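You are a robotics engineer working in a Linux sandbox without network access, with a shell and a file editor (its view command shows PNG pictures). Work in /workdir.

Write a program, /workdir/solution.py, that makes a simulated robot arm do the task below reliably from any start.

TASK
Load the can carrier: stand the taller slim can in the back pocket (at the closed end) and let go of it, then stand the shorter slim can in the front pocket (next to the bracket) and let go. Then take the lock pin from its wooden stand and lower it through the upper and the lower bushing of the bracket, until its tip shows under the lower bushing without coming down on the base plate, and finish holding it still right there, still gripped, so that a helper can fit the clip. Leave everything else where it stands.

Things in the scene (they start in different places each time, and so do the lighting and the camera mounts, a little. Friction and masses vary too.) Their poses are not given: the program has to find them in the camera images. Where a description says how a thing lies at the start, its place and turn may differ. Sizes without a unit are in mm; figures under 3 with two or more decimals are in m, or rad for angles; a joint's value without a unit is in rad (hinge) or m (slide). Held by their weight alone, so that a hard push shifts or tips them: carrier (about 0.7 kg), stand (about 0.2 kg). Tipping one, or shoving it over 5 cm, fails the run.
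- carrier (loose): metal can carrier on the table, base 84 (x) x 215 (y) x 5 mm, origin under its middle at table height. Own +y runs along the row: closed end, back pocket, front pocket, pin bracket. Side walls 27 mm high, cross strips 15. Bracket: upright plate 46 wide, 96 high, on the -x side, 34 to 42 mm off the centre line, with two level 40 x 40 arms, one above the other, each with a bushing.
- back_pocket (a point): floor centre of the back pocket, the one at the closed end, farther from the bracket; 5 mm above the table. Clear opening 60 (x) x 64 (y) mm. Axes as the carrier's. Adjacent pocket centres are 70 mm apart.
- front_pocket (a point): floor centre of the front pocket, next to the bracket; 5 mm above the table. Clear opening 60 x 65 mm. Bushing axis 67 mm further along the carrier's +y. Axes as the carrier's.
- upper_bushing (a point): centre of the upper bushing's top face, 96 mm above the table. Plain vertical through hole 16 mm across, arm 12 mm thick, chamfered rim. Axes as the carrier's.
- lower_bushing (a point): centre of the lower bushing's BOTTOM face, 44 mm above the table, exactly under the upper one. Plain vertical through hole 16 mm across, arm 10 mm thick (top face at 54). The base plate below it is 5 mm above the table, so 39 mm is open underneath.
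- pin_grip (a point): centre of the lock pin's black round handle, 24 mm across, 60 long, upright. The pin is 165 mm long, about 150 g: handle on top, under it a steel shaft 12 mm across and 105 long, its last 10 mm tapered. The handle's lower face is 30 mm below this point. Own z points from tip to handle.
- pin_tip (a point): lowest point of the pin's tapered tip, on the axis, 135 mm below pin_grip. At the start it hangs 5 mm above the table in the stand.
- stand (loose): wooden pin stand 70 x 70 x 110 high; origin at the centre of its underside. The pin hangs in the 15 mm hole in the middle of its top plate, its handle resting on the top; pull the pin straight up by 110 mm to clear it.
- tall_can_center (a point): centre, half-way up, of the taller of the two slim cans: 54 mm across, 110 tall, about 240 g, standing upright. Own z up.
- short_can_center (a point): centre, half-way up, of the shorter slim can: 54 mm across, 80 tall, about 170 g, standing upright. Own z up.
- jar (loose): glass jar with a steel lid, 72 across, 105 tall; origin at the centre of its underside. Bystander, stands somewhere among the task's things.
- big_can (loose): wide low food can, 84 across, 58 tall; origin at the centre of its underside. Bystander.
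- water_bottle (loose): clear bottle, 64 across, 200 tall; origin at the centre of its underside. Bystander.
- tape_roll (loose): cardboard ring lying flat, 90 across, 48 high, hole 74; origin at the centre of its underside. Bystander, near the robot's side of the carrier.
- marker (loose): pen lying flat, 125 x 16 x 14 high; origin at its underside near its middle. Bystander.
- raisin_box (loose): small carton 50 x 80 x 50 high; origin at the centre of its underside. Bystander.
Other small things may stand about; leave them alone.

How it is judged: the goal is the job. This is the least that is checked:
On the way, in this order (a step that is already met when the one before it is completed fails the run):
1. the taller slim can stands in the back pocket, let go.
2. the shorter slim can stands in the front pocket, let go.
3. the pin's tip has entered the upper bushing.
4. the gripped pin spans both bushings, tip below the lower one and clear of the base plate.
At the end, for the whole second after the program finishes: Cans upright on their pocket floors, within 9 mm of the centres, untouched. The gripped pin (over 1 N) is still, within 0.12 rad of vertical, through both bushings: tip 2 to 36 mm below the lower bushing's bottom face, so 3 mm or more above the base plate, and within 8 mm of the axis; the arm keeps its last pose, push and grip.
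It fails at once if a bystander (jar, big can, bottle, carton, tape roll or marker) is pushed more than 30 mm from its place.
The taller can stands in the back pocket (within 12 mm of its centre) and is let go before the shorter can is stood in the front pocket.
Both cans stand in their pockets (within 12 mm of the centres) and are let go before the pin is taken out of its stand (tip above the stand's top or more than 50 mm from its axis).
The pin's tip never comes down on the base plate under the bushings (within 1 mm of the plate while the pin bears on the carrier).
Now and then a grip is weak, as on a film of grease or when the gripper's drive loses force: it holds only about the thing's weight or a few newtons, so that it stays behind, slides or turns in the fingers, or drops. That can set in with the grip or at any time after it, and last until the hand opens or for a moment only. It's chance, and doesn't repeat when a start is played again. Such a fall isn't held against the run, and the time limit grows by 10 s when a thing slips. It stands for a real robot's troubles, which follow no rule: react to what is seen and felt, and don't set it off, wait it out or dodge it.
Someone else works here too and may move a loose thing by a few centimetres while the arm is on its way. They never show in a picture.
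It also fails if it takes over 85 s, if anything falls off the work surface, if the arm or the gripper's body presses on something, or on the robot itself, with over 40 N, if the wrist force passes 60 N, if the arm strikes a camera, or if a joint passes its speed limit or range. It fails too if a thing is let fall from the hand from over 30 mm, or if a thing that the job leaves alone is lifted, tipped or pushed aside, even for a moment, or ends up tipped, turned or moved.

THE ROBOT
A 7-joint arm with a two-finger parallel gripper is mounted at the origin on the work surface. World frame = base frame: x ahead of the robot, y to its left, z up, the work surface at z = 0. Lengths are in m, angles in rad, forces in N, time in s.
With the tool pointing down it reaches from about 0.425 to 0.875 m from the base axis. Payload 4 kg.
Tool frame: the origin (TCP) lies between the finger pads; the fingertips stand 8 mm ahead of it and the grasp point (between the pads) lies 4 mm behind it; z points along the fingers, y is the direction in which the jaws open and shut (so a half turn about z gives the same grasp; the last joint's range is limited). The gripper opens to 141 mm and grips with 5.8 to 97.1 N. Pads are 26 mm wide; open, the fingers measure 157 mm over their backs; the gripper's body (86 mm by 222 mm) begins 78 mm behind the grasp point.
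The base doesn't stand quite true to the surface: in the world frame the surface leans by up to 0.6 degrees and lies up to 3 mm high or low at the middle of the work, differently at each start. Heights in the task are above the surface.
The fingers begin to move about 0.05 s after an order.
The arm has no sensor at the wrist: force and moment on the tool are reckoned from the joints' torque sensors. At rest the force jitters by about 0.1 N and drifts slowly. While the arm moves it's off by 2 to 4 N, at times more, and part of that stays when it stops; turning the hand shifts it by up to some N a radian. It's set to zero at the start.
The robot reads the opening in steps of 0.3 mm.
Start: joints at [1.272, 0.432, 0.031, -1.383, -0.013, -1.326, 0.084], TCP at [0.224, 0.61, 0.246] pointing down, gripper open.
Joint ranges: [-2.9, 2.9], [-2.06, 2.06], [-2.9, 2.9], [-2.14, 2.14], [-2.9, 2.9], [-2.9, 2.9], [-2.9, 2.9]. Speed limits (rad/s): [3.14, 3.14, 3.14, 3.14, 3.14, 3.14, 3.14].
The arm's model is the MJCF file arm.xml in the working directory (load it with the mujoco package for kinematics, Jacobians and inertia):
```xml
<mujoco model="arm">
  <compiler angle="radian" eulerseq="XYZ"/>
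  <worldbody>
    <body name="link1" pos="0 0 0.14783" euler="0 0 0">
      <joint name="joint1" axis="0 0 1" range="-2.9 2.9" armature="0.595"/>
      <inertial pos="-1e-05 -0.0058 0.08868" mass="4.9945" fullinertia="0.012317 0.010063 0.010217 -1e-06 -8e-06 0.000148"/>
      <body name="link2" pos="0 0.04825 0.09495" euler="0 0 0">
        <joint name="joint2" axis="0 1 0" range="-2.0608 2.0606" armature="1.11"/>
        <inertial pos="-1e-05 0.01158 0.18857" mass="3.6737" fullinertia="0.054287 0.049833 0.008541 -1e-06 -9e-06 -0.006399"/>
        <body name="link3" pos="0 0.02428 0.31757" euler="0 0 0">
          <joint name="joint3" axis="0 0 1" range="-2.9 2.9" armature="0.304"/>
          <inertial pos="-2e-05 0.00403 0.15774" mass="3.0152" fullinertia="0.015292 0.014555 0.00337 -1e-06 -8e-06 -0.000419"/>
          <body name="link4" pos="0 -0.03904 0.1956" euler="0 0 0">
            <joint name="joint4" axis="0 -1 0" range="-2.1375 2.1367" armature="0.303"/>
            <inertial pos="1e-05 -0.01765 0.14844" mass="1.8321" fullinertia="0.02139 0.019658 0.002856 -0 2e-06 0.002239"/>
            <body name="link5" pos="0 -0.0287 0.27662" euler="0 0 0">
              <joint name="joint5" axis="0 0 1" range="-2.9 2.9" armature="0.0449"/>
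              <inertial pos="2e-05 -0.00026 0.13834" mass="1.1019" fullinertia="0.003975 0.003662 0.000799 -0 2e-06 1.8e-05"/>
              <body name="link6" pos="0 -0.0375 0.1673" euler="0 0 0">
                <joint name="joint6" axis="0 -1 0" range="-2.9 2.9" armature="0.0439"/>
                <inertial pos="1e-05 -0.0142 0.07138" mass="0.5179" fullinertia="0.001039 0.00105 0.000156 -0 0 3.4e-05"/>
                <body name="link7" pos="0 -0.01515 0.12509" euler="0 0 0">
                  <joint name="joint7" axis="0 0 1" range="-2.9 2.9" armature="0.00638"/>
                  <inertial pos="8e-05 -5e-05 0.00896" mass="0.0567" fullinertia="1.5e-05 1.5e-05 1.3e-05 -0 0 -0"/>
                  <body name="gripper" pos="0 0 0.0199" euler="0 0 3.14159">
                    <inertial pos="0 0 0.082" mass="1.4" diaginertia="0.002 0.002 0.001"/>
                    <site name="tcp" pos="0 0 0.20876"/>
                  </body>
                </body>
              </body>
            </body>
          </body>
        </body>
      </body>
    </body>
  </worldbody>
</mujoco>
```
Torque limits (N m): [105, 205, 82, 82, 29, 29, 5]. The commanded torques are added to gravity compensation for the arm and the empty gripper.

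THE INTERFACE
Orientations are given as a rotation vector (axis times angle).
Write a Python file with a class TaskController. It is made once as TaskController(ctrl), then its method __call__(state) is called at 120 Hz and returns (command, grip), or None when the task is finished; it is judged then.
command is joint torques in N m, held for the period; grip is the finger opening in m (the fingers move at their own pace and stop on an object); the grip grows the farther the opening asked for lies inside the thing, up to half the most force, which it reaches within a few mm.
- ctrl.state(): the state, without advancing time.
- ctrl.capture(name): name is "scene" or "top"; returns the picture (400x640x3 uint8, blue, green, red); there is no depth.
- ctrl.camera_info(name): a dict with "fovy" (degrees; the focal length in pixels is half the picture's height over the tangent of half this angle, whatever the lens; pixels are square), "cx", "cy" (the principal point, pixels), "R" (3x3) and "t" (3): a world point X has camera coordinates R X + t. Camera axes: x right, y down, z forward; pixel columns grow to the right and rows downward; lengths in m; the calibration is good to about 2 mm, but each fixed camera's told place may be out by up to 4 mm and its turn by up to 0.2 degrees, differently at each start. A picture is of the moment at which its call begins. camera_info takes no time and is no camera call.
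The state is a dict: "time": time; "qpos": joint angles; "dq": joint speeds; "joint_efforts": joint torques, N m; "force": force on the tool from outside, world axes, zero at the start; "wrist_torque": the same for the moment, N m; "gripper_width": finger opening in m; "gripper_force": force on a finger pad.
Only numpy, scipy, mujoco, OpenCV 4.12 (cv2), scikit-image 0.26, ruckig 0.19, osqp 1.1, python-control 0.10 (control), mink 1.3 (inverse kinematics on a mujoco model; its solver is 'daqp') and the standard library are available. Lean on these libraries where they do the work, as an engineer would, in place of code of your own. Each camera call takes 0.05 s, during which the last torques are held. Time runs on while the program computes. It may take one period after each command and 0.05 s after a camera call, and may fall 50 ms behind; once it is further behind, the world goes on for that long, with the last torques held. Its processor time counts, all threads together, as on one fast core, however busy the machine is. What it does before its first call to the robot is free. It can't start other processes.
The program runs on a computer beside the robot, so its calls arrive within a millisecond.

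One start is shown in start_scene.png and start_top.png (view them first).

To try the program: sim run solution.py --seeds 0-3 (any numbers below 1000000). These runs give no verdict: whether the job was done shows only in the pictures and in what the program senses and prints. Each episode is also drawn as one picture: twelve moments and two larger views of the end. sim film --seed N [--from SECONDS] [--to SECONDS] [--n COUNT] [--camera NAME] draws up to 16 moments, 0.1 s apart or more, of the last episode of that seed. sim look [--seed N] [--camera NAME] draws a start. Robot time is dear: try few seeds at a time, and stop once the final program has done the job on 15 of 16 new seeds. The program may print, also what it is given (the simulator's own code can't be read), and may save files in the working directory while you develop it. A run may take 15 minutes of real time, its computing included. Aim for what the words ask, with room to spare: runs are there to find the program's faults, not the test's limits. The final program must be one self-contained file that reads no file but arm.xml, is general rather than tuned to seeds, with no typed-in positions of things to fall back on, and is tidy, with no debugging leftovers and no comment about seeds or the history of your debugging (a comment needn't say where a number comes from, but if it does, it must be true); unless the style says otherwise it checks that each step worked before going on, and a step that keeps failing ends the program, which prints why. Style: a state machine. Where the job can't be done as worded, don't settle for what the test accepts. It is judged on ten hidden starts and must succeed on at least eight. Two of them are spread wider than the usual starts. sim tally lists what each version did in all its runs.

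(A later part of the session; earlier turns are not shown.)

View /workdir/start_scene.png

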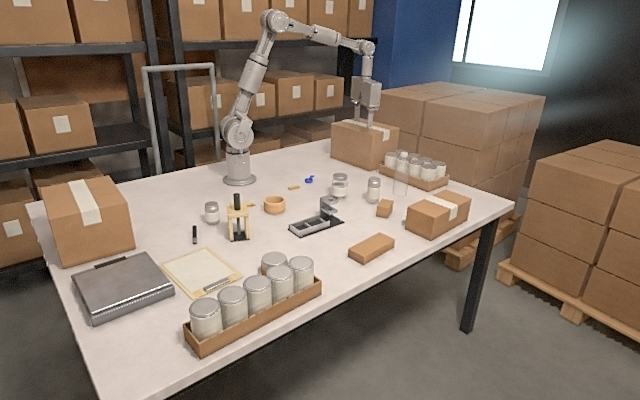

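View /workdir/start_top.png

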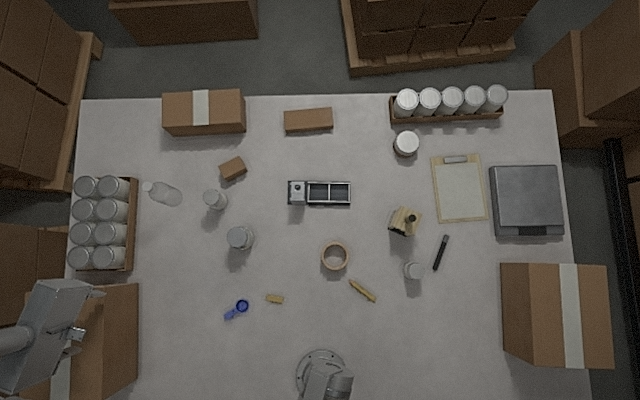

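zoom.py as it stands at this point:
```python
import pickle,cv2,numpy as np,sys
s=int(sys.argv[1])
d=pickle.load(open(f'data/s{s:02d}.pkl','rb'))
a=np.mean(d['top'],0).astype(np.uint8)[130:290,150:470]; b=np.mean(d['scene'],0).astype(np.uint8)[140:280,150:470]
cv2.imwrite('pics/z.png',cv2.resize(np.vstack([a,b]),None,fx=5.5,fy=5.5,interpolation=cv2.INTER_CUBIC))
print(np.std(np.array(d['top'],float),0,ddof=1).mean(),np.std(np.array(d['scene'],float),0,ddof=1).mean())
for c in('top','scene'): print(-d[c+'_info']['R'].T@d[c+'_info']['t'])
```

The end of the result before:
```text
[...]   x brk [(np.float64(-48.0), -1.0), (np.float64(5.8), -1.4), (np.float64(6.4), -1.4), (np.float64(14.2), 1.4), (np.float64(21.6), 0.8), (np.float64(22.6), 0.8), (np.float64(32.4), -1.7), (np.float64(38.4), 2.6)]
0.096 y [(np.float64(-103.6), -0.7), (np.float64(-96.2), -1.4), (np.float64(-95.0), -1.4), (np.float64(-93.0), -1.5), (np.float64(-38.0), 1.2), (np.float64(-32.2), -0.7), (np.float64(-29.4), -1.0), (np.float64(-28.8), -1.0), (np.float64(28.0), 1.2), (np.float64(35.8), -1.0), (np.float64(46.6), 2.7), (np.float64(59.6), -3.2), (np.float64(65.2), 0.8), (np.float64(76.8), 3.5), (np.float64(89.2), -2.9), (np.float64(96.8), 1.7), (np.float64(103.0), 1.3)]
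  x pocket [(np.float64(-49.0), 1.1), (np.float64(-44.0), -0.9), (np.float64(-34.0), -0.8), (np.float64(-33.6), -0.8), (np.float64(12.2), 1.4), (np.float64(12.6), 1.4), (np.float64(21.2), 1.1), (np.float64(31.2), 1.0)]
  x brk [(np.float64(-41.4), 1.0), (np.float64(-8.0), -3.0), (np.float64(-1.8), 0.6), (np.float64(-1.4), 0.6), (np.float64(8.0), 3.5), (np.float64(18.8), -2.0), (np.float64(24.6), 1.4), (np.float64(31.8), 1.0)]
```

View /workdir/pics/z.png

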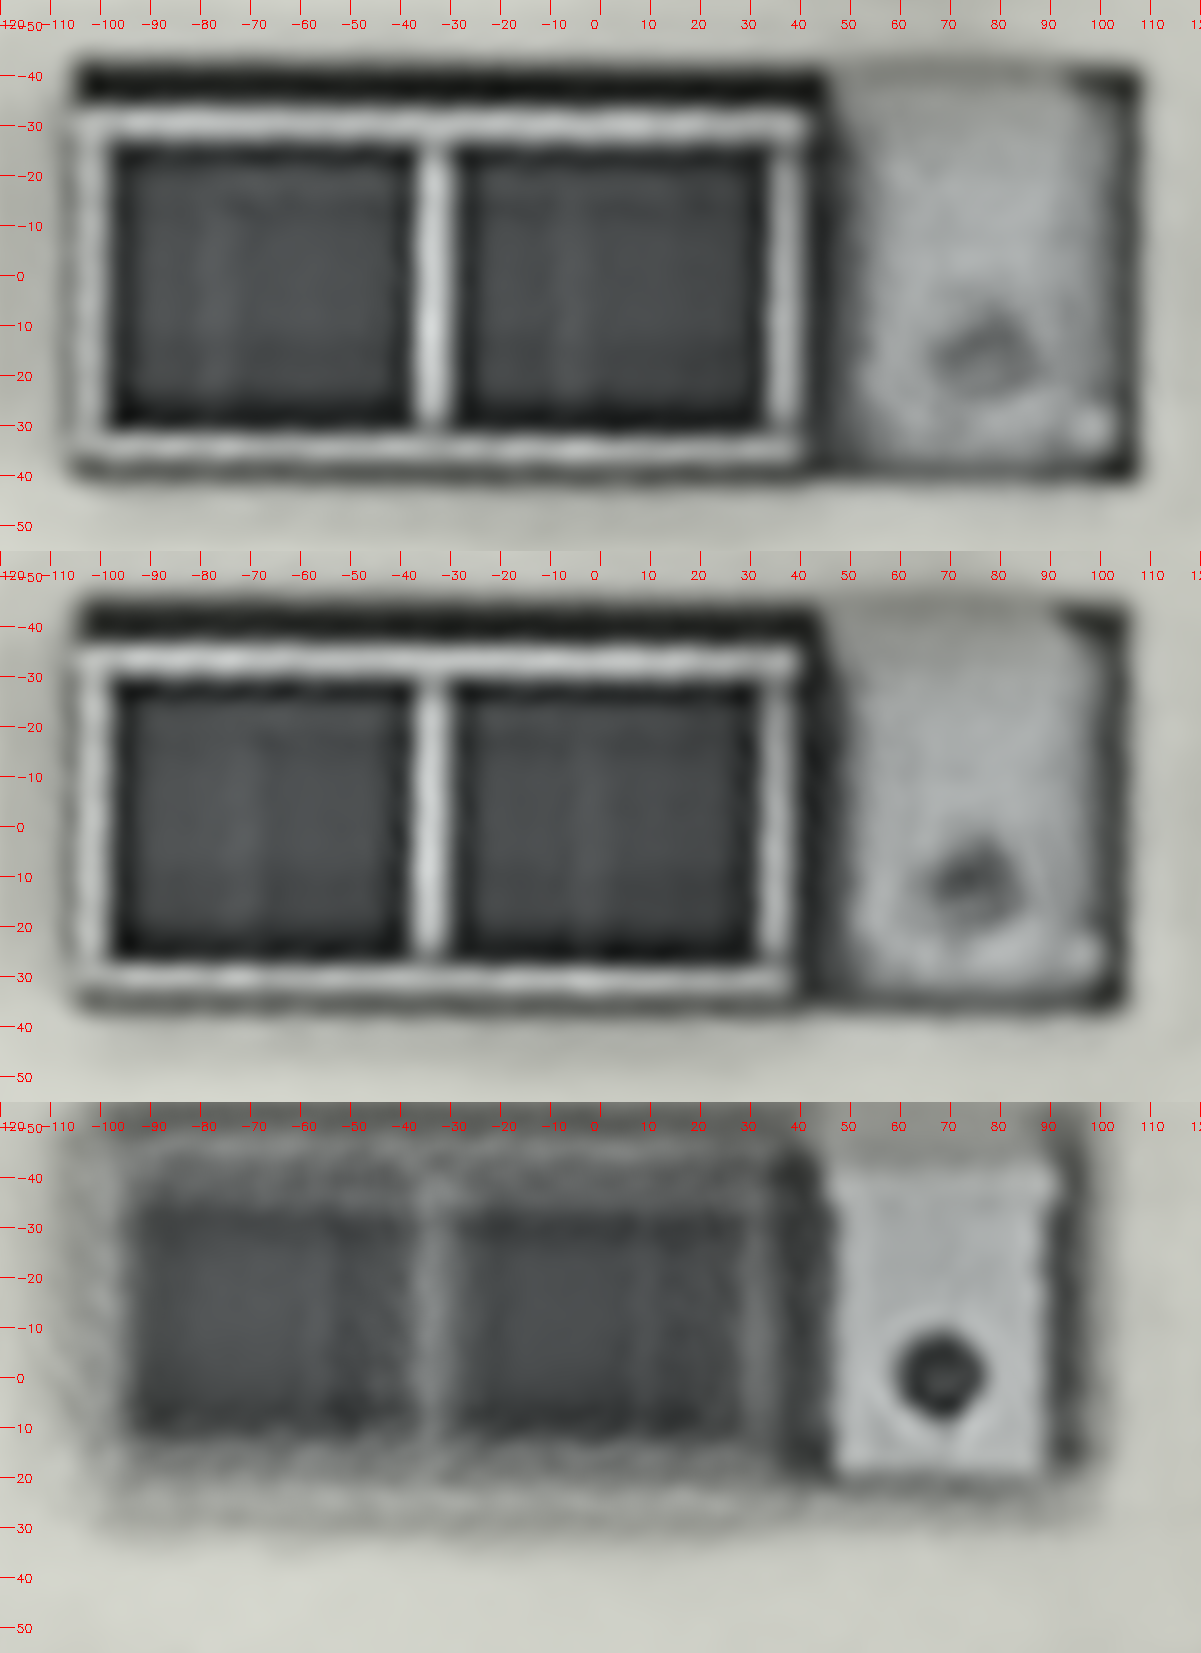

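```bash
cd /workdir; cat > p0_head.py <<'E'
"""Load the can carrier and hold the lock pin through both of its bushings.

The things are found by matching the edges of simple solid models to both
cameras, which are first calibrated against the robot's own hand.  A state
machine (TaskController) does the job with force-guarded moves and checks each
step before going on.  Units: m, rad, N, s.
"""
import itertools
from dataclasses import dataclass

import cv2
import mink
import mujoco
import numpy as np
import ruckig
from scipy.ndimage import maximum_filter
from scipy.optimize import least_squares
from scipy.spatial.transform import Rotation

cv2.setNumThreads(1)

ARM_FILE = "arm.xml"
DT = 1 / 120
UP = np.array([0.0, 0.0, 1.0])


def turn(rotvec):
    return Rotation.from_rotvec(rotvec).as_matrix()


def unit(v):
    return v / (np.linalg.norm(v, axis=-1, keepdims=True) + 1e-12)


@dataclass(frozen=True)
class Pose:
    p: np.ndarray
    R: np.ndarray

    @staticmethod
    def upright(p, yaw=0.0):
        return Pose(np.array(p, float), turn(UP * yaw))

    def __call__(self, points):
        return np.asarray(points) @ self.R.T + self.p

    def __matmul__(self, other):
        return Pose(self(other.p), self.R @ other.R)

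    def inverse(self):
        return Pose(-self.R.T @ self.p, self.R.T)

    def shifted(self, offset):
        return Pose(self.p + offset, self.R)

    @property
    def yaw(self):
        return np.arctan2(self.R[1, 0], self.R[0, 0])


E
cat > p1_world.py <<'E'
# ------------------------------------------------------------------ solid models

@dataclass(frozen=True)
class Part:
    """A box (three half sizes) or an upright cylinder (radius, half height)."""
    centre: np.ndarray
    size: np.ndarray
    dark: bool = False
    drawn: bool = True      # False: it hides and obstructs, but its edges are not matched


def box(x, y, z, **kw):
    """A box from its three extents in mm."""
    span = np.array([x, y, z]) / 1000
    return Part(span.mean(1), (span[:, 1] - span[:, 0]) / 2, **kw)


def cylinder(diameter, z0, z1, y=0.0, **kw):
    """A cylinder from its sizes in mm."""
    return Part(np.array([0, y, (z0 + z1) / 2]) / 1000, np.array([diameter, z1 - z0]) / 2000, **kw)


def finger(side):
    return box((-13, 13), sorted((0, 9 * side)), (-85, 8), drawn=False)


# The origin of a thing is the centre of its underside; the hand's is the TCP.
SHAPES = {
    "carrier": [box((-42, 42), (-107.5, 107.5), (0, 5), dark=True),
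                box((-34, -30), (-104, 39), (5, 27)), box((30, 34), (-104, 39), (5, 27)),
                box((-30, 30), (-104, -100), (5, 27)),
                box((-30, 30), (-36, -31), (5, 15)), box((-30, 30), (34, 39), (5, 15)),
                box((-42, -34), (45.5, 91.5), (5, 96)),
                box((-34, 20), (48.5, 88.5), (84, 96)), box((-34, 20), (48.5, 88.5), (44, 54)),
                cylinder(17, 96, 96.1, y=68.5, dark=True)],
    "stand": [cylinder(70, 0, 110, drawn=False)],
    "pin": [cylinder(24, 105, 165, dark=True), cylinder(12, 5, 105)],
    "tall_can": [cylinder(54, 0, 110)],
    "short_can": [cylinder(54, 0, 80)],
    "jar": [cylinder(72, 0, 80), cylinder(64, 90, 105)],
    "big_can": [cylinder(84, 0, 58)],
    "bottle": [cylinder(64, 0, 150), cylinder(30, 182, 200)],
    "tape_roll": [cylinder(90, 0, 48), cylinder(74, 48, 48.1)],
    "hand": [box((-26, 26), (-109, 109), (-205, -97)),
             box((-72, -26), (-16, 16), (-112, -78), drawn=False)],
    "left_finger": [finger(1)],
    "right_finger": [finger(-1)],
}
# Capsules that cover the arm in a picture: link, both ends, radius.
ARM_CAPSULES = [("link1", (0, 0, -0.1), (0, 0, 0.1), 0.085), ("link2", (0, 0, 0), (0, 0.02, 0.32), 0.075),
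                ("link3", (0, 0, 0), (0, 0, 0.2), 0.07), ("link4", (0, 0.08, 0), (0, -0.04, 0), 0.065),
                ("link4", (0, -0.01, 0), (0, -0.029, 0.27), 0.048), ("link5", (0, 0, 0), (0, 0, 0.167), 0.028),
                ("link6", (0, 0.085, 0), (0, 0, 0), 0.038), ("link6", (0, -0.015, 0), (0, -0.015, 0.125), 0.027)]
NOWHERE = Pose.upright([0, 0, -5])


def edge_samples(part, eye, spacing):
    """Points and tangents along a part's edges and its contour as seen from eye."""
    points, tangents = [], []

    def line(a, b):
        n = int(np.linalg.norm(b - a) / spacing)
        points.append(a + np.outer((np.arange(n) + 0.5) / max(n, 1), b - a))
        tangents.append(np.tile(unit(b - a), (n, 1)))

    if len(part.size) == 3:
        for axis, signs in itertools.product(range(3), itertools.product((-1, 1), repeat=2)):
            line(*(part.size * np.insert(signs, axis, end) for end in (-1, 1)))
    else:
        radius, half = part.size
        angle = np.linspace(0, 2 * np.pi, max(12, int(2 * np.pi * radius / spacing)), endpoint=False)
        ring = np.c_[np.cos(angle), np.sin(angle), 0 * angle]
        for end in (-half, half):
            points.append(radius * ring + end * UP)
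            tangents.append(np.cross(UP, ring))
        side = radius * unit(np.cross(UP, eye - part.centre))
        for contour in (side, -side):
            line(contour - half * UP, contour + half * UP)
    return np.vstack(points) + part.centre, np.vstack(tangents)


@dataclass
class Outline:
    """Visible edge points in a thing's own frame.  polarity is +-1 where the picture must get
    lighter or darker along the edge's normal, 0 where either may happen."""
    points: np.ndarray
    tangents: np.ndarray
    polarity: np.ndarray


class World:
    """Where the things are believed to be, as a MuJoCo scene for visibility and distances."""

    def __init__(self):
        spec = mujoco.MjSpec.from_file(ARM_FILE)
        for link, a, b, radius in ARM_CAPSULES:
            spec.body(link).add_geom(type=mujoco.mjtGeom.mjGEOM_CAPSULE, fromto=[*a, *b], size=[radius, 0, 0])
        for name, parts in SHAPES.items():
            body = spec.worldbody.add_body(name=name, mocap=True, pos=NOWHERE.p)
            for i, part in enumerate(parts):
                kind = mujoco.mjtGeom.mjGEOM_BOX if len(part.size) == 3 else mujoco.mjtGeom.mjGEOM_CYLINDER
                body.add_geom(name=f"{name}{i}", type=kind, pos=part.centre, size=np.resize(part.size, 3))
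        self.model = spec.compile()
        self.data = mujoco.MjData(self.model)
        self.geoms = {name: [self.model.geom(f"{name}{i}").id for i in range(len(parts))]
                      for name, parts in SHAPES.items()}
        self.dark = np.zeros(self.model.ngeom + 1)      # the last entry stands for the table
        for name, parts in SHAPES.items():
            self.dark[self.geoms[name]] = [part.dark for part in parts]
        self.poses = {}

    def put(self, name, pose):
        self.poses[name] = pose
        i = self.model.body(name).mocapid[0]
        self.data.mocap_pos[i] = pose.p
        mujoco.mju_mat2Quat(self.data.mocap_quat[i], pose.R.ravel())
        mujoco.mj_kinematics(self.model, self.data)

    def remove(self, name):
        self.put(name, NOWHERE)
        del self.poses[name]

    def put_hand(self, tcp, width):
        self.put("hand", tcp)
        self.put("left_finger", tcp.shifted(tcp.R[:, 1] * width / 2))
        self.put("right_finger", tcp.shifted(-tcp.R[:, 1] * width / 2))

    def put_robot(self, qpos, width):
        self.data.qpos[:] = qpos
        mujoco.mj_kinematics(self.model, self.data)
        self.put_hand(Pose(self.data.site_xpos[0].copy(), self.data.site_xmat[0].reshape(3, 3).copy()), width)

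    def cast(self, eye, targets):
        """The geom that each ray from eye towards a target hits (-1: none), and how far off."""
        n = len(targets)
        geom, distance = np.zeros(n, np.int32), np.zeros(n)
        mujoco.mj_multiRay(self.model, self.data, eye, unit(targets - eye).ravel(), None, True, -1,
                           geom, distance, None, n, 10.0)
        return geom, np.where(geom < 0, np.inf, distance)

    def outline(self, name, eye, spacing=0.006):
        """The edges of a thing that can be seen from eye."""
        pose = self.poses[name]
        samples = [edge_samples(part, pose.inverse()(eye), spacing) for part in SHAPES[name] if part.drawn]
        points, tangents = (np.vstack(column) for column in zip(*samples))
        placed = pose(points)
        normal = unit(np.cross(placed - eye, tangents @ pose.R.T))
        reach = np.linalg.norm(placed - eye, axis=1)
        (ahead, far_a), (behind, far_b) = (self.cast(eye, placed + side * normal) for side in (0.001, -0.001))
        seen = np.minimum(far_a, far_b) > reach - 0.009
        polarity = self.dark[behind] - self.dark[ahead]
        if name == "carrier":       # steel on steel shows too faintly
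            seen &= polarity != 0
        polarity[~np.isin(np.where(polarity > 0, behind, ahead), self.geoms[name])] = 0
        return Outline(points[seen], tangents[seen], polarity[seen])


E
cat > p2_vision.py <<'E'
# ------------------------------------------------------------------ vision

class Camera:
    def __init__(self, info):
        self.told = Pose(np.array(info["t"]), np.array(info["R"]))
        self.focal = 200 / np.tan(np.radians(info["fovy"]) / 2)
        self.principal = np.array([info["cx"], info["cy"]])
        self.correct(np.zeros(6))

    def correct(self, error):
        """Apply a shift and a turn, in camera axes, to the told pose."""
        self.error = error
        self.view = Pose(error[:3], turn(error[3:])) @ self.told
        self.eye = self.view.inverse().p

    def project(self, points):
        local = self.view(points)
        return local[..., :2] / local[..., 2:] * self.focal + self.principal

    def draw(self, outline, pose):
        """Pixel positions and unit normals of an outline."""
        pixels = self.project(pose(outline.points))
        along = unit(self.project(pose(outline.points + 0.001 * outline.tangents)) - pixels)
        return pixels, np.c_[-along[:, 1], along[:, 0]]


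class Picture:
    """The gradients of one camera picture."""
    NOISE = 0.012       # slope of log brightness per pixel that counts as half an edge

    def __init__(self, camera, frames):
        self.camera = camera
        self.colour = np.mean(frames, axis=0, dtype=np.float32)
        level = cv2.GaussianBlur(cv2.log(self.colour + 25), (5, 5), 0.6)
        self.gx = cv2.Scharr(level, -1, 1, 0, scale=1 / 32)
        self.gy = cv2.Scharr(level, -1, 0, 1, scale=1 / 32)
        mean = np.full((1, 3), 1 / 3, np.float32)
        xx, yy, xy = (cv2.transform(a * b, mean) for a, b in
                      ((self.gx, self.gx), (self.gy, self.gy), (self.gx, self.gy)))
        energy = xx + yy + self.NOISE ** 2
        self.field = cv2.merge([(xx - yy) / energy, 2 * xy / energy,
                                cv2.transform(self.gx, mean) / np.sqrt(energy),
                                cv2.transform(self.gy, mean) / np.sqrt(energy)])

    @staticmethod
    def sample(image, pixels):
        return cv2.remap(image, pixels.astype(np.float32), None, cv2.INTER_LINEAR)

    def agreement(self, pixels, normals, polarity):
        """For each row of pixels, the sum of how well (-1 to 1) the picture's edges follow the normals."""
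        nx, ny = normals.T
        free = polarity == 0
        weights = np.c_[free * (nx * nx - ny * ny), free * 2 * nx * ny, polarity * nx, polarity * ny]
        return self.sample(self.field, pixels).reshape(len(pixels), -1) @ weights.ravel().astype(np.float32)

    def nearest_edges(self, pixels, normals, polarity, reach):
        """The best edge within reach pixels along each normal, and a weight for it."""
        steps = np.arange(-reach, reach + 0.01, 0.5)
        line = pixels[:, None] + steps[:, None] * normals[:, None]
        slope = (self.sample(self.gx, line) * normals[:, 0, None, None]
                 + self.sample(self.gy, line) * normals[:, 1, None, None])
        strength = np.where(polarity[:, None] == 0, np.sqrt((slope ** 2).mean(2)), slope.mean(2) * polarity[:, None])
        left, middle, right = strength[:, :-2], strength[:, 1:-1], strength[:, 2:]
        peaks = np.where((middle > left) & (middle >= right), np.maximum(middle, 0), 0)
        best = np.arange(len(pixels)), np.argmax(peaks * np.exp(-(steps[1:-1] / reach) ** 2), axis=1)
        bend = np.maximum(2 * middle[best] - left[best] - right[best], 1e-9)
        offset = steps[1:-1][best[1]] + np.clip(0.25 * (right[best] - left[best]) / bend, -0.25, 0.25)
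        return pixels + offset[:, None] * normals, peaks[best] / (peaks[best] + 2 * self.NOISE)


def fit_edges(views, place, start, spread, reaches=(2.0, 1.5, 1.5)):
    """Adjust parameters until outlines lie on the pictures' edges.

    views are (picture, outline) pairs, place(x) gives the thing's pose in each of them, and
    spread is how far from zero each parameter is expected to be."""
    x = np.array(start, float)
    for reach in reaches:
        targets = []
        for (picture, outline), pose in zip(views, place(x)):
            pixels, normals = picture.camera.draw(outline, pose)
            targets.append((normals, *picture.nearest_edges(pixels, normals, outline.polarity, reach)))

        def misses(x):
            return np.concatenate([((picture.camera.project(pose(outline.points)) - edges) * normals).sum(1)
                                   for (picture, outline), pose, (normals, edges, _) in zip(views, place(x), targets)])

        weight = np.concatenate([target[2] for target in targets])

        def residuals(scaled):
            miss = misses(scaled * spread)
            return np.r_[weight * miss / (1 + (miss / 0.5) ** 2) ** 0.25, scaled]

        x = least_squares(residuals, x / spread, method="lm", ftol=1e-3).x * spread
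    place(x)
    return x


def grid(radius, step):
    """Level offsets that fill a disc."""
    ticks = step * np.arange(-int(radius / step), int(radius / step) + 1)
    offsets = np.array([(x, y, 0.0) for x in ticks for y in ticks])
    return offsets[np.linalg.norm(offsets, axis=1) <= radius * 1.05]


E
cat > mk.sh <<'E'
cat p[0-9]_*.py > solution.py
E
sh mk.sh; cat > cal.py <<'E'
from solution import *
import pickle,sys,solution
W=World()
def load(s):
    D=pickle.load(open(f'data/c{s:02d}.pkl','rb'));return D,{c:Camera(D[c]) for c in('top','scene')}
def show(pic,o,pose,c,n=120,Z=5):
    u,nr=pic.camera.draw(o,pose);c=np.round(c).astype(int)-n//2
    im=cv2.resize(pic.colour[c[1]:c[1]+n,c[0]:c[0]+n].astype(np.uint8),None,fx=Z,fy=Z,interpolation=2)
    for x in u:cv2.circle(im,tuple(((x-c+.5)*Z).astype(int)),1,(0,0,255),-1)
    return im
def cal(cam,views,poses):
    cam.correct(np.zeros(6));sh=grid(5,.5)[:,:2];sc=0
    for (pic,o),p in zip(views,poses):
        u,n=cam.draw(o,p);sc=sc+pic.agreement(u+sh[:,None],n,o.polarity)
    b=sh[sc.argmax()]/cam.focal
    def place(x):cam.correct(x);return poses
    return fit_edges(views,place,[0,0,0,-b[1],b[0],0],np.array([.003]*3+[.0025]*3)),sc.max()/sum(len(o.points) for _,o in views)
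if __name__=='__main__':
  for it in range(4):
    A=[];B=[];rows=[]
    part=SHAPES['hand'][0]
    for s in range(6):
      D,C=load(s)
      for cn,cam in C.items():
        views=[];poses=[]
        for p in D['pics'][1:]:
            W.put_robot(p['q_'+cn],p['w']);views.append((Picture(cam,[p[cn]]),W.outline('hand',cam.eye)));poses.append(W.poses['hand'])
        x,sc=cal(cam,views,poses)
        if it==3:print(s,cn,(x*1e3).round(1),round(sc,2))
        for (pic,o),p in zip(views,poses):
            u,n=cam.draw(o,p);e,w=pic.nearest_edges(u,n,o.polarity,2);r=((e-u)*n).sum(1);w=w/(1+(r/.5)**2)**.5
            rel=(o.points-part.centre)/part.size;J=[]
            for dv in [rel*[1,0,0],rel*[0,1,0],rel*[0,0,1],0*rel+[1,0,0],0*rel+[0,1,0],0*rel+[0,0,1]]:J.append(((cam.project(p(o.points+dv*.001))-u)*n).sum(1))
            A.append(np.array(J).T*w[:,None]);B.append(r*w)
        if s==1:rows.append(np.hstack([show(*views[i],poses[i],cam.project(poses[i]([0,0,-.13]))) for i in(0,2,5)]))
    d=np.linalg.lstsq(np.vstack(A),np.concatenate(B),rcond=None)[0];print(d.round(2),np.concatenate(B).std())
    SHAPES['hand'][0]=Part(part.centre+d[3:]*[0,0,1e-3],part.size+d[:3]*1e-3);print(SHAPES['hand'][0]);W=World()
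  cv2.imwrite('pics/z.png',np.vstack(rows))
E
python cal.py
```

View /workdir/pics/z.png

```text
[ 0.26  0.75  0.18  0.12 -0.2   0.03] 0.2720282603552674
Part(centre=array([ 0.        ,  0.        , -0.15096651]), size=array([0.02625781, 0.10974886, 0.05418316]), dark=False, drawn=True)
[ 0.14  0.52  0.17  0.09 -0.12  0.04] 0.26095374473109634
Part(centre=array([ 0.        ,  0.        , -0.15092412]), size=array([0.02639676, 0.11026967, 0.05435491]), dark=False, drawn=True)
[ 0.09  0.31  0.14  0.07 -0.06  0.03] 0.2557092680115517
Part(centre=array([ 0.        ,  0.        , -0.15089435]), size=array([0.02648846, 0.11057588, 0.05449286]), dark=False, drawn=True)
0 top [-0.  -3.8 -2.3  1.1 -0.3  1.7] 0.72
0 scene [ 0.2 -2.  -3.4  6.1 -0.5  1.6] 0.68
1 top [-3.1  0.8  1.  -1.1 -2.6  1.2] 0.72
1 scene [-0.4  3.  -2.7  2.5  0.4 -2. ] 0.68
2 top [ 0.3 -3.9 -3.8  1.9 -0.2  0.7] 0.75
2 scene [ 0.3  1.1 -2.1  4.1  0.8 -2.5] 0.56
3 top [ 1.1 -1.4 -2.5  0.4  0.5  0.8] 0.69
3 scene [-0.  -2.5 -2.3 -0.5 -0.6 -1.8] 0.67
4 top [ 0.6  0.2 -1.6 -1.3  0.2  3. ] 0.59
4 scene [-0.1 -0.1 -3.5  5.3 -1.4 -2.1] 0.68
5 top [ 0.2 -0.7 -0.3 -0.9 -0.2  3.2] 0.74
5 scene [ 0.3  1.4 -2.5  3.1 -1.4 -1.2] 0.66
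[ 0.05  0.17  0.11  0.05 -0.03  0.02] 0.2534350295835934
Part(centre=array([ 0.       ,  0.       , -0.1508786]), size=array([0.02654341, 0.11074298, 0.054598  ]), dark=False, drawn=True)
```

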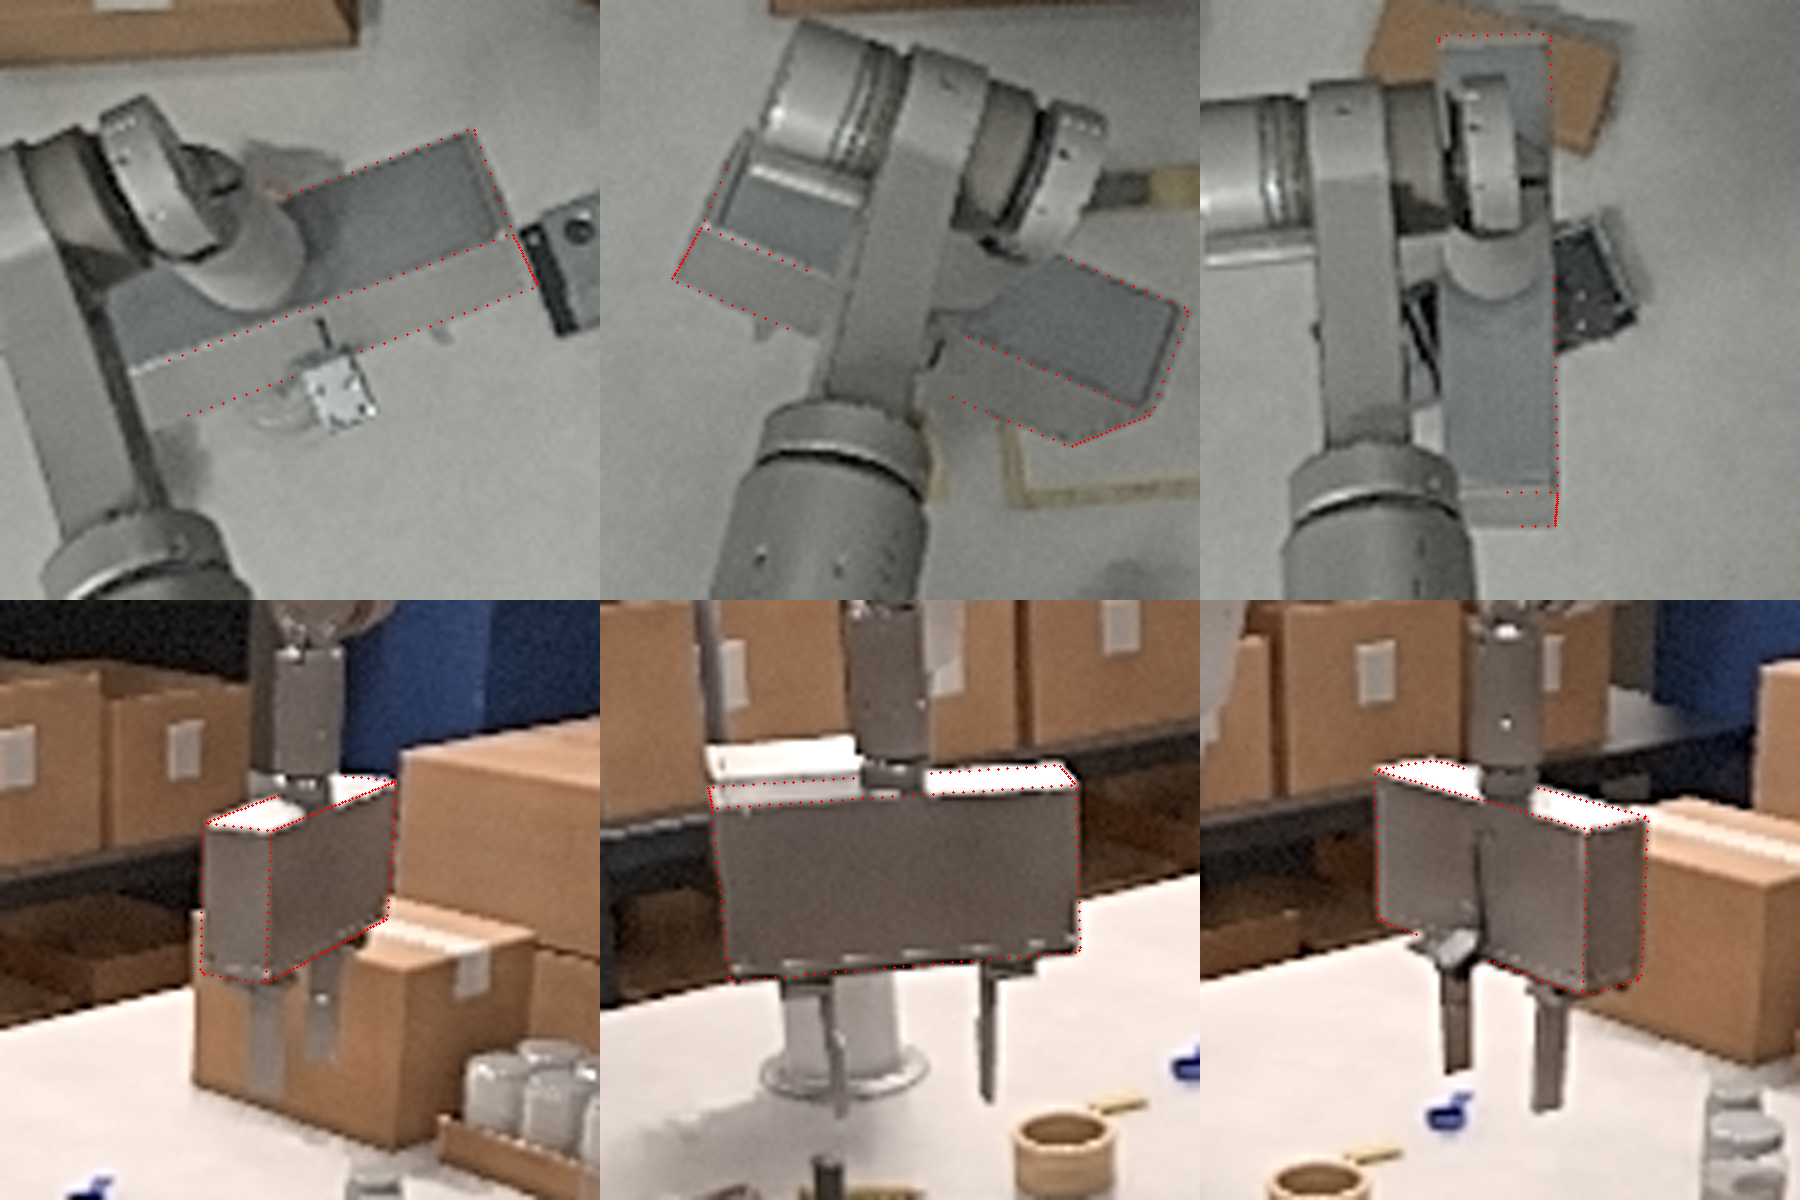

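```bash
cd /workdir; python - <<'E'
t=open('p1_world.py').read()
t=t.replace("box((-26, 26), (-109, 109), (-205, -97))","box((-26.5, 26.5), (-111, 111), (-208.8, -99.5))").replace("(-112, -78)","(-115, -80)")
t=t.replace('[cylinder(70, 0, 110, drawn=False)]','[box((-35, 35), (-35, 35), (0, 110))]')
open('p1_world.py','w').write(t)
E
cat > p3_eyes.py <<'E'
class Eyes:
    """Finds things in the latest pair of pictures and keeps the World up to date."""
    FOOTPRINT = {"carrier": 0.042, "pin": 0.035, "tall_can": 0.027, "short_can": 0.027, "jar": 0.036,
                 "big_can": 0.042, "bottle": 0.032, "tape_roll": 0.045}
    REACH = (0.36, 0.93)

    def __init__(self, cameras, world):
        self.cameras = cameras
        self.world = world
        self.pictures = []
        self.hand_views = {name: [] for name in cameras}

    def views(self, name, spacing=0.006):
        """The pictures in which a thing shows, each with its outline there."""
        pairs = [(picture, self.world.outline(name, picture.camera.eye, spacing)) for picture in self.pictures]
        return [(picture, outline) for picture, outline in pairs if len(outline.points)]

    @staticmethod
    def scores(views, pose, offsets):
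        """Mean edge agreement for each offset from pose; a camera that sees little counts for little."""
        total, weight = np.zeros(len(offsets)), 1e-9
        for picture, outline in views:
            camera = picture.camera
            local = (camera.view(pose(outline.points)).astype(np.float32)
                     + (offsets @ camera.view.R.T).astype(np.float32)[:, None])
            pixels = local[..., :2] * (camera.focal / local[..., 2:]) + camera.principal.astype(np.float32)
            count = len(outline.points)
            total += picture.agreement(pixels, camera.draw(outline, pose)[1], outline.polarity) / (count + 20)
            weight += count / (count + 20)
        return total / max(weight, 0.6)

    def snap(self, name, poses, radius, step=0.003):
        """Put a thing at the best match within radius of any of the poses; returns the score."""
        offsets, found = grid(radius, step), []
        for pose in poses:
            self.world.put(name, pose)
            scores = self.scores(self.views(name, 0.009), pose, offsets)
            found.append((scores.max(), pose.shifted(offsets[scores.argmax()])))
        score, pose = max(found, key=lambda match: match[0])
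        self.world.put(name, pose)
        return score

    def refine(self, name):
        """Fit a standing thing's pose to a fraction of a pixel; returns the score."""
        start, views = self.world.poses[name], self.views(name, 0.004)
        if not views:
            return 0.0
        base = Pose.upright([*start.p[:2], self.table_height()], start.yaw)

        def place(x):
            return [Pose(base.p + x[:3], turn(UP * x[3]) @ base.R)] * len(views)

        spin = 0.05 if name in ("carrier", "stand") else 1e-6
        x = fit_edges(views, place, np.r_[start.p - base.p, 0], np.array([0.01, 0.01, 0.002, spin]))
        self.world.put(name, place(x)[0])
        return self.scores(views, place(x)[0], np.zeros((1, 3)))[0]

    def table_height(self):
        return 0.0

    # ---- calibration

    def note_hand(self):
        for name, picture in zip(self.cameras, self.pictures):
            outline = self.world.outline("hand", picture.camera.eye)
            self.hand_views[name].append((picture, outline, self.world.poses["hand"]))

    def calibrate(self):
        """Correct each camera's pose so that the hand shows where the joints put it.
        Returns the poorer camera's score."""
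        shifts, scores = grid(5, 0.5)[:, :2], []
        for name, camera in self.cameras.items():
            views = [view[:2] for view in self.hand_views[name]]
            poses = [view[2] for view in self.hand_views[name]]
            camera.correct(np.zeros(6))
            total = 0
            for (picture, outline), pose in zip(views, poses):
                pixels, normals = camera.draw(outline, pose)
                total = total + picture.agreement(pixels + shifts[:, None], normals, outline.polarity)
            right, down = shifts[total.argmax()] / camera.focal

            def place(error, camera=camera, poses=poses):
                camera.correct(error)
                return poses

            fit_edges(views, place, [0, 0, 0, -down, right, 0], np.repeat([0.003, 0.002], 3))
            scores.append(total.max() / sum(len(outline.points) for _, outline in views))
        return min(scores)

    # ---- search of the whole table

    def table_grid(self, step):
        x, y = np.meshgrid(np.arange(0.2, self.REACH[1], step), np.arange(-0.62, 0.62, step), indexing="ij")
        radius = np.hypot(x, y)
        return np.dstack([x, y, 0 * x]), (radius > self.REACH[0]) & (radius < self.REACH[1])

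    @staticmethod
    def peaks(values, points, inside, count, apart):
        values = np.where(inside, values, -np.inf)
        local = inside & (values == maximum_filter(values, apart))
        return points[local][np.argsort(-values[local])[:count]]

    def find_carrier(self):
        top = self.pictures[0]
        points, inside = self.table_grid(0.004)
        dark = top.sample(top.colour, top.camera.project(points)).max(2)
        dark = np.clip(0.7 - dark / np.median(dark), 0, 0.3)
        offsets, found = grid(0.06, 0.004), []
        for point in self.peaks(cv2.GaussianBlur(dark, (0, 0), 10), points, inside, 3, 25):
            self.world.put("carrier", Pose.upright(point))
            views = self.views("carrier", 0.012)[:1]
            for yaw in np.arange(-np.pi, np.pi, 0.08):
                scores = self.scores(views, Pose.upright(point, yaw), offsets)
                found.append((scores.max(), Pose.upright(point + offsets[scores.argmax()], yaw)))
        best = sorted(found, key=lambda match: -match[0])[:6]
        self.snap("carrier", [Pose.upright(pose.p, pose.yaw + d) for _, pose in best for d in (-0.03, 0, 0.03)],
                  0.008, 0.002)
        return self.refine("carrier")

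    def candidates(self, name, count):
        """Places where the top picture shows the upper rim of a round thing."""
        top = self.pictures[0]
        part = max(SHAPES[name], key=lambda part: part.centre[2])
        points, tangents = edge_samples(part, UP, 0.15 * part.size[0] + 0.003)
        rim = points[:, 2] == points[:, 2].max()
        outline = Outline(points[rim], tangents[rim], np.zeros(rim.sum()))
        places, inside = self.table_grid(0.004)
        centre = Pose.upright(places[inside].mean(0))
        scores = np.zeros(inside.shape)
        scores[inside] = np.concatenate([self.scores([(top, outline)], centre, chunk)
                                         for chunk in np.array_split(places[inside] - centre.p, 20)])
        return self.peaks(scores, places, inside, count, 7)

    def is_free(self, name, point):
        """Whether a thing could stand at point without overlapping another."""
        return all(np.linalg.norm((pose.p - point)[:2]) > self.FOOTPRINT[name] + self.FOOTPRINT[other] - 0.004
                   for other, pose in self.world.poses.items() if other in self.FOOTPRINT and other != name)

    def find_round(self, names):
        """Find round things, the clearest first, so that each hides what is behind it and keeps its place."""
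        matches = {name: [] for name in names}
        for name in names:
            for point in self.candidates(name, 16):
                if self.is_free(name, point):
                    matches[name].append((self.snap(name, [Pose.upright(point)], 0.006, 0.002), self.world.poses[name]))
                    self.world.remove(name)
        scores = {}
        while matches:
            best = {}
            for name, found in matches.items():
                free = sorted((m for m in found if self.is_free(name, m[1].p)), key=lambda match: -match[0])
                best[name] = self.snap(name, [pose for _, pose in free[:3]], 0.002, 0.002), self.world.poses[name]
                self.world.remove(name)
            name = max(best, key=lambda name: best[name][0])
            self.world.put(name, best[name][1])
            scores[name] = self.refine(name)
            del matches[name]
        return scores

    def find_stand(self):
        base = self.world.poses["pin"].p
        self.snap("stand", [Pose.upright(base, yaw) for yaw in np.arange(0, np.pi / 2, 0.1)], 0.002, 0.002)
        return self.refine("stand")

    def survey(self):
        """Find everything afresh; returns each thing's score."""
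        for name in [*self.FOOTPRINT, "stand"]:
            if name in self.world.poses:
                self.world.remove(name)
        scores = {"carrier": self.find_carrier(), **self.find_round(["pin"]), "stand": self.find_stand()}
        return scores | self.find_round(["tall_can", "short_can", "jar", "big_can", "bottle", "tape_roll"])


E
sh mk.sh; cat > sv.py <<'E'
import os;os.environ['OMP_NUM_THREADS']='1';os.environ['OPENBLAS_NUM_THREADS']='1'
from solution import *
import pickle,sys,time
from multiprocessing import Pool
COL=dict(carrier=(0,255,255),pin=(255,0,255),stand=(255,255,0),tall_can=(0,0,255),short_can=(0,255,0),jar=(255,0,0),big_can=(0,128,255),bottle=(255,128,128),tape_roll=(255,255,255))
def draw(E,Z=2):
    o=[]
    for pic,(x0,y0,w,h) in zip(E.pictures,[(130,120,340,190),(170,140,280,190)]):
        im=cv2.resize(pic.colour[y0:y0+h,x0:x0+w].astype(np.uint8),None,fx=Z,fy=Z,interpolation=2)
        for n in COL:
            if n in E.world.poses:
                for x in pic.camera.draw(E.world.outline(n,pic.camera.eye,.01),E.world.poses[n])[0]:cv2.circle(im,tuple(((x-[x0,y0]+.5)*Z).astype(int)),0 if Z<2 else 1,COL[n],-1)
        o.append(im)
    return np.hstack(o)
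def one(s):
    d=pickle.load(open(f'data/s{s:02d}.pkl','rb'));W=World();C={c:Camera(d[c+'_info']) for c in('top','scene')};E=Eyes(C,W)
    t=time.process_time();W.put_robot(d['st']['qpos'],.14);E.pictures=[Picture(C[c],d[c][:2]) for c in C];sc=E.survey();t=time.process_time()-t
    im=draw(E,1.5);cv2.putText(im,str(s),(5,20),0,.7,(0,0,255),2)
    return s,t,sc,im,W.poses
if __name__=='__main__':
    S=range(int(sys.argv[1]),int(sys.argv[2]));R=Pool(4).map(one,S)
    for s,t,sc,im,P in R:print(s,'%.2fs'%t,' '.join('%s %.2f'%(k[:5],sc[k]) for k in COL))
    pickle.dump({r[0]:r[4] for r in R},open('data/poses.pkl','wb'))
    for k in range(len(R)//12):cv2.imwrite(f'pics/sv{k}.png',np.vstack([np.hstack([R[i][3],R[i+1][3]]) for i in range(k*12,k*12+12,2)]))
E
python sv.py 0 24
```

View /workdir/pics/sv0.png

```text
0 2.62s carri 0.32 pin 0.59 stand 0.48 tall_ 0.54 short 0.55 jar 0.50 big_c 0.64 bottl 0.22 tape_ 0.48
1 2.18s carri 0.60 pin 0.61 stand 0.57 tall_ 0.45 short 0.71 jar 0.48 big_c 0.61 bottl 0.34 tape_ 0.61
2 2.55s carri 0.79 pin 0.53 stand 0.52 tall_ 0.50 short 0.68 jar 0.39 big_c 0.54 bottl 0.32 tape_ 0.74
3 2.37s carri 0.84 pin 0.64 stand 0.51 tall_ 0.46 short 0.51 jar 0.37 big_c 0.41 bottl 0.21 tape_ 0.54
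4 2.51s carri 0.57 pin 0.57 stand 0.58 tall_ 0.44 short 0.54 jar 0.55 big_c 0.67 bottl 0.39 tape_ 0.49
5 2.19s carri 0.79 pin 0.65 stand 0.56 tall_ 0.60 short 0.71 jar 0.43 big_c 0.49 bottl 0.28 tape_ 0.59
6 2.39s carri 0.80 pin 0.49 stand 0.61 tall_ 0.64 short 0.51 jar 0.58 big_c 0.71 bottl 0.29 tape_ 0.73
7 2.16s carri 0.75 pin 0.44 stand 0.48 tall_ 0.62 short 0.37 jar 0.50 big_c 0.72 bottl 0.17 tape_ 0.49
8 2.38s carri 0.78 pin 0.63 stand 0.61 tall_ 0.53 short 0.49 jar 0.35 big_c 0.45 bottl 0.30 tape_ 0.71
9 2.28s carri 0.74 pin 0.52 stand 0.50 tall_ 0.58 short 0.62 jar 0.55 big_c 0.70 bottl 0.27 tape_ 0.45
10 2.45s carri 0.55 pin 0.47 stand 0.58 tall_ 0.43 short 0.66 jar 0.55 big_c 0.62 bottl 0.24 tape_ 0.72
11 2.38s carri 0.80 pin 0.66 stand 0.56 tall_ 0.66 short 0.53 jar 0.42 big_c 0.48 bottl 0.35 tape_ 0.73
12 2.30s carri 0.80 pin 0.65 stand 0.61 tall_ 0.64 short 0.64 jar 0.45 big_c 0.43 bottl 0.28 tape_ 0.79
13 2.36s carri 0.75 pin 0.42 stand 0.49 tall_ 0.51 short 0.61 jar 0.46 big_c 0.62 bottl 0.30 tape_ 0.83
14 2.23s carri 0.42 pin 0.62 stand 0.58 tall_ 0.69 short 0.62 jar 0.53 big_c 0.60 bottl 0.25 tape_ 0.75
15 2.27s carri 0.65 pin 0.64 stand 0.58 tall_ 0.59 short 0.57 jar 0.52 big_c 0.58 bottl 0.28 tape_ 0.79
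16 2.30s carri 0.63 pin 0.48 stand 0.50 tall_ 0.56 short 0.54 jar 0.47 big_c 0.40 bottl 0.30 tape_ 0.71
17 2.29s carri 0.81 pin 0.68 stand 0.64 tall_ 0.76 short 0.39 jar 0.50 big_c 0.53 bottl 0.22 tape_ 0.77
18 2.29s carri 0.72 pin 0.60 stand 0.54 tall_ 0.56 short 0.58 jar 0.53 big_c 0.69 bottl 0.33 tape_ 0.70
19 2.09s carri 0.66 pin 0.62 stand 0.49 tall_ 0.51 short 0.63 jar 0.49 big_c 0.43 bottl 0.22 tape_ 0.75
20 2.22s carri 0.81 pin 0.60 stand 0.58 tall_ 0.54 short 0.56 jar 0.34 big_c 0.56 bottl 0.30 tape_ 0.64
21 2.14s carri 0.46 pin 0.53 stand 0.64 tall_ 0.52 short 0.48 jar 0.36 big_c 0.68 bottl 0.24 tape_ 0.42
22 2.21s carri 0.75 pin 0.59 stand 0.59 tall_ 0.49 short 0.46 jar 0.34 big_c 0.55 bottl 0.20 tape_ 0.76
23 1.96s carri 0.39 pin 0.61 stand 0.50 tall_ 0.57 short 0.60 jar 0.42 big_c 0.66 bottl 0.30 tape_ 0.38
```

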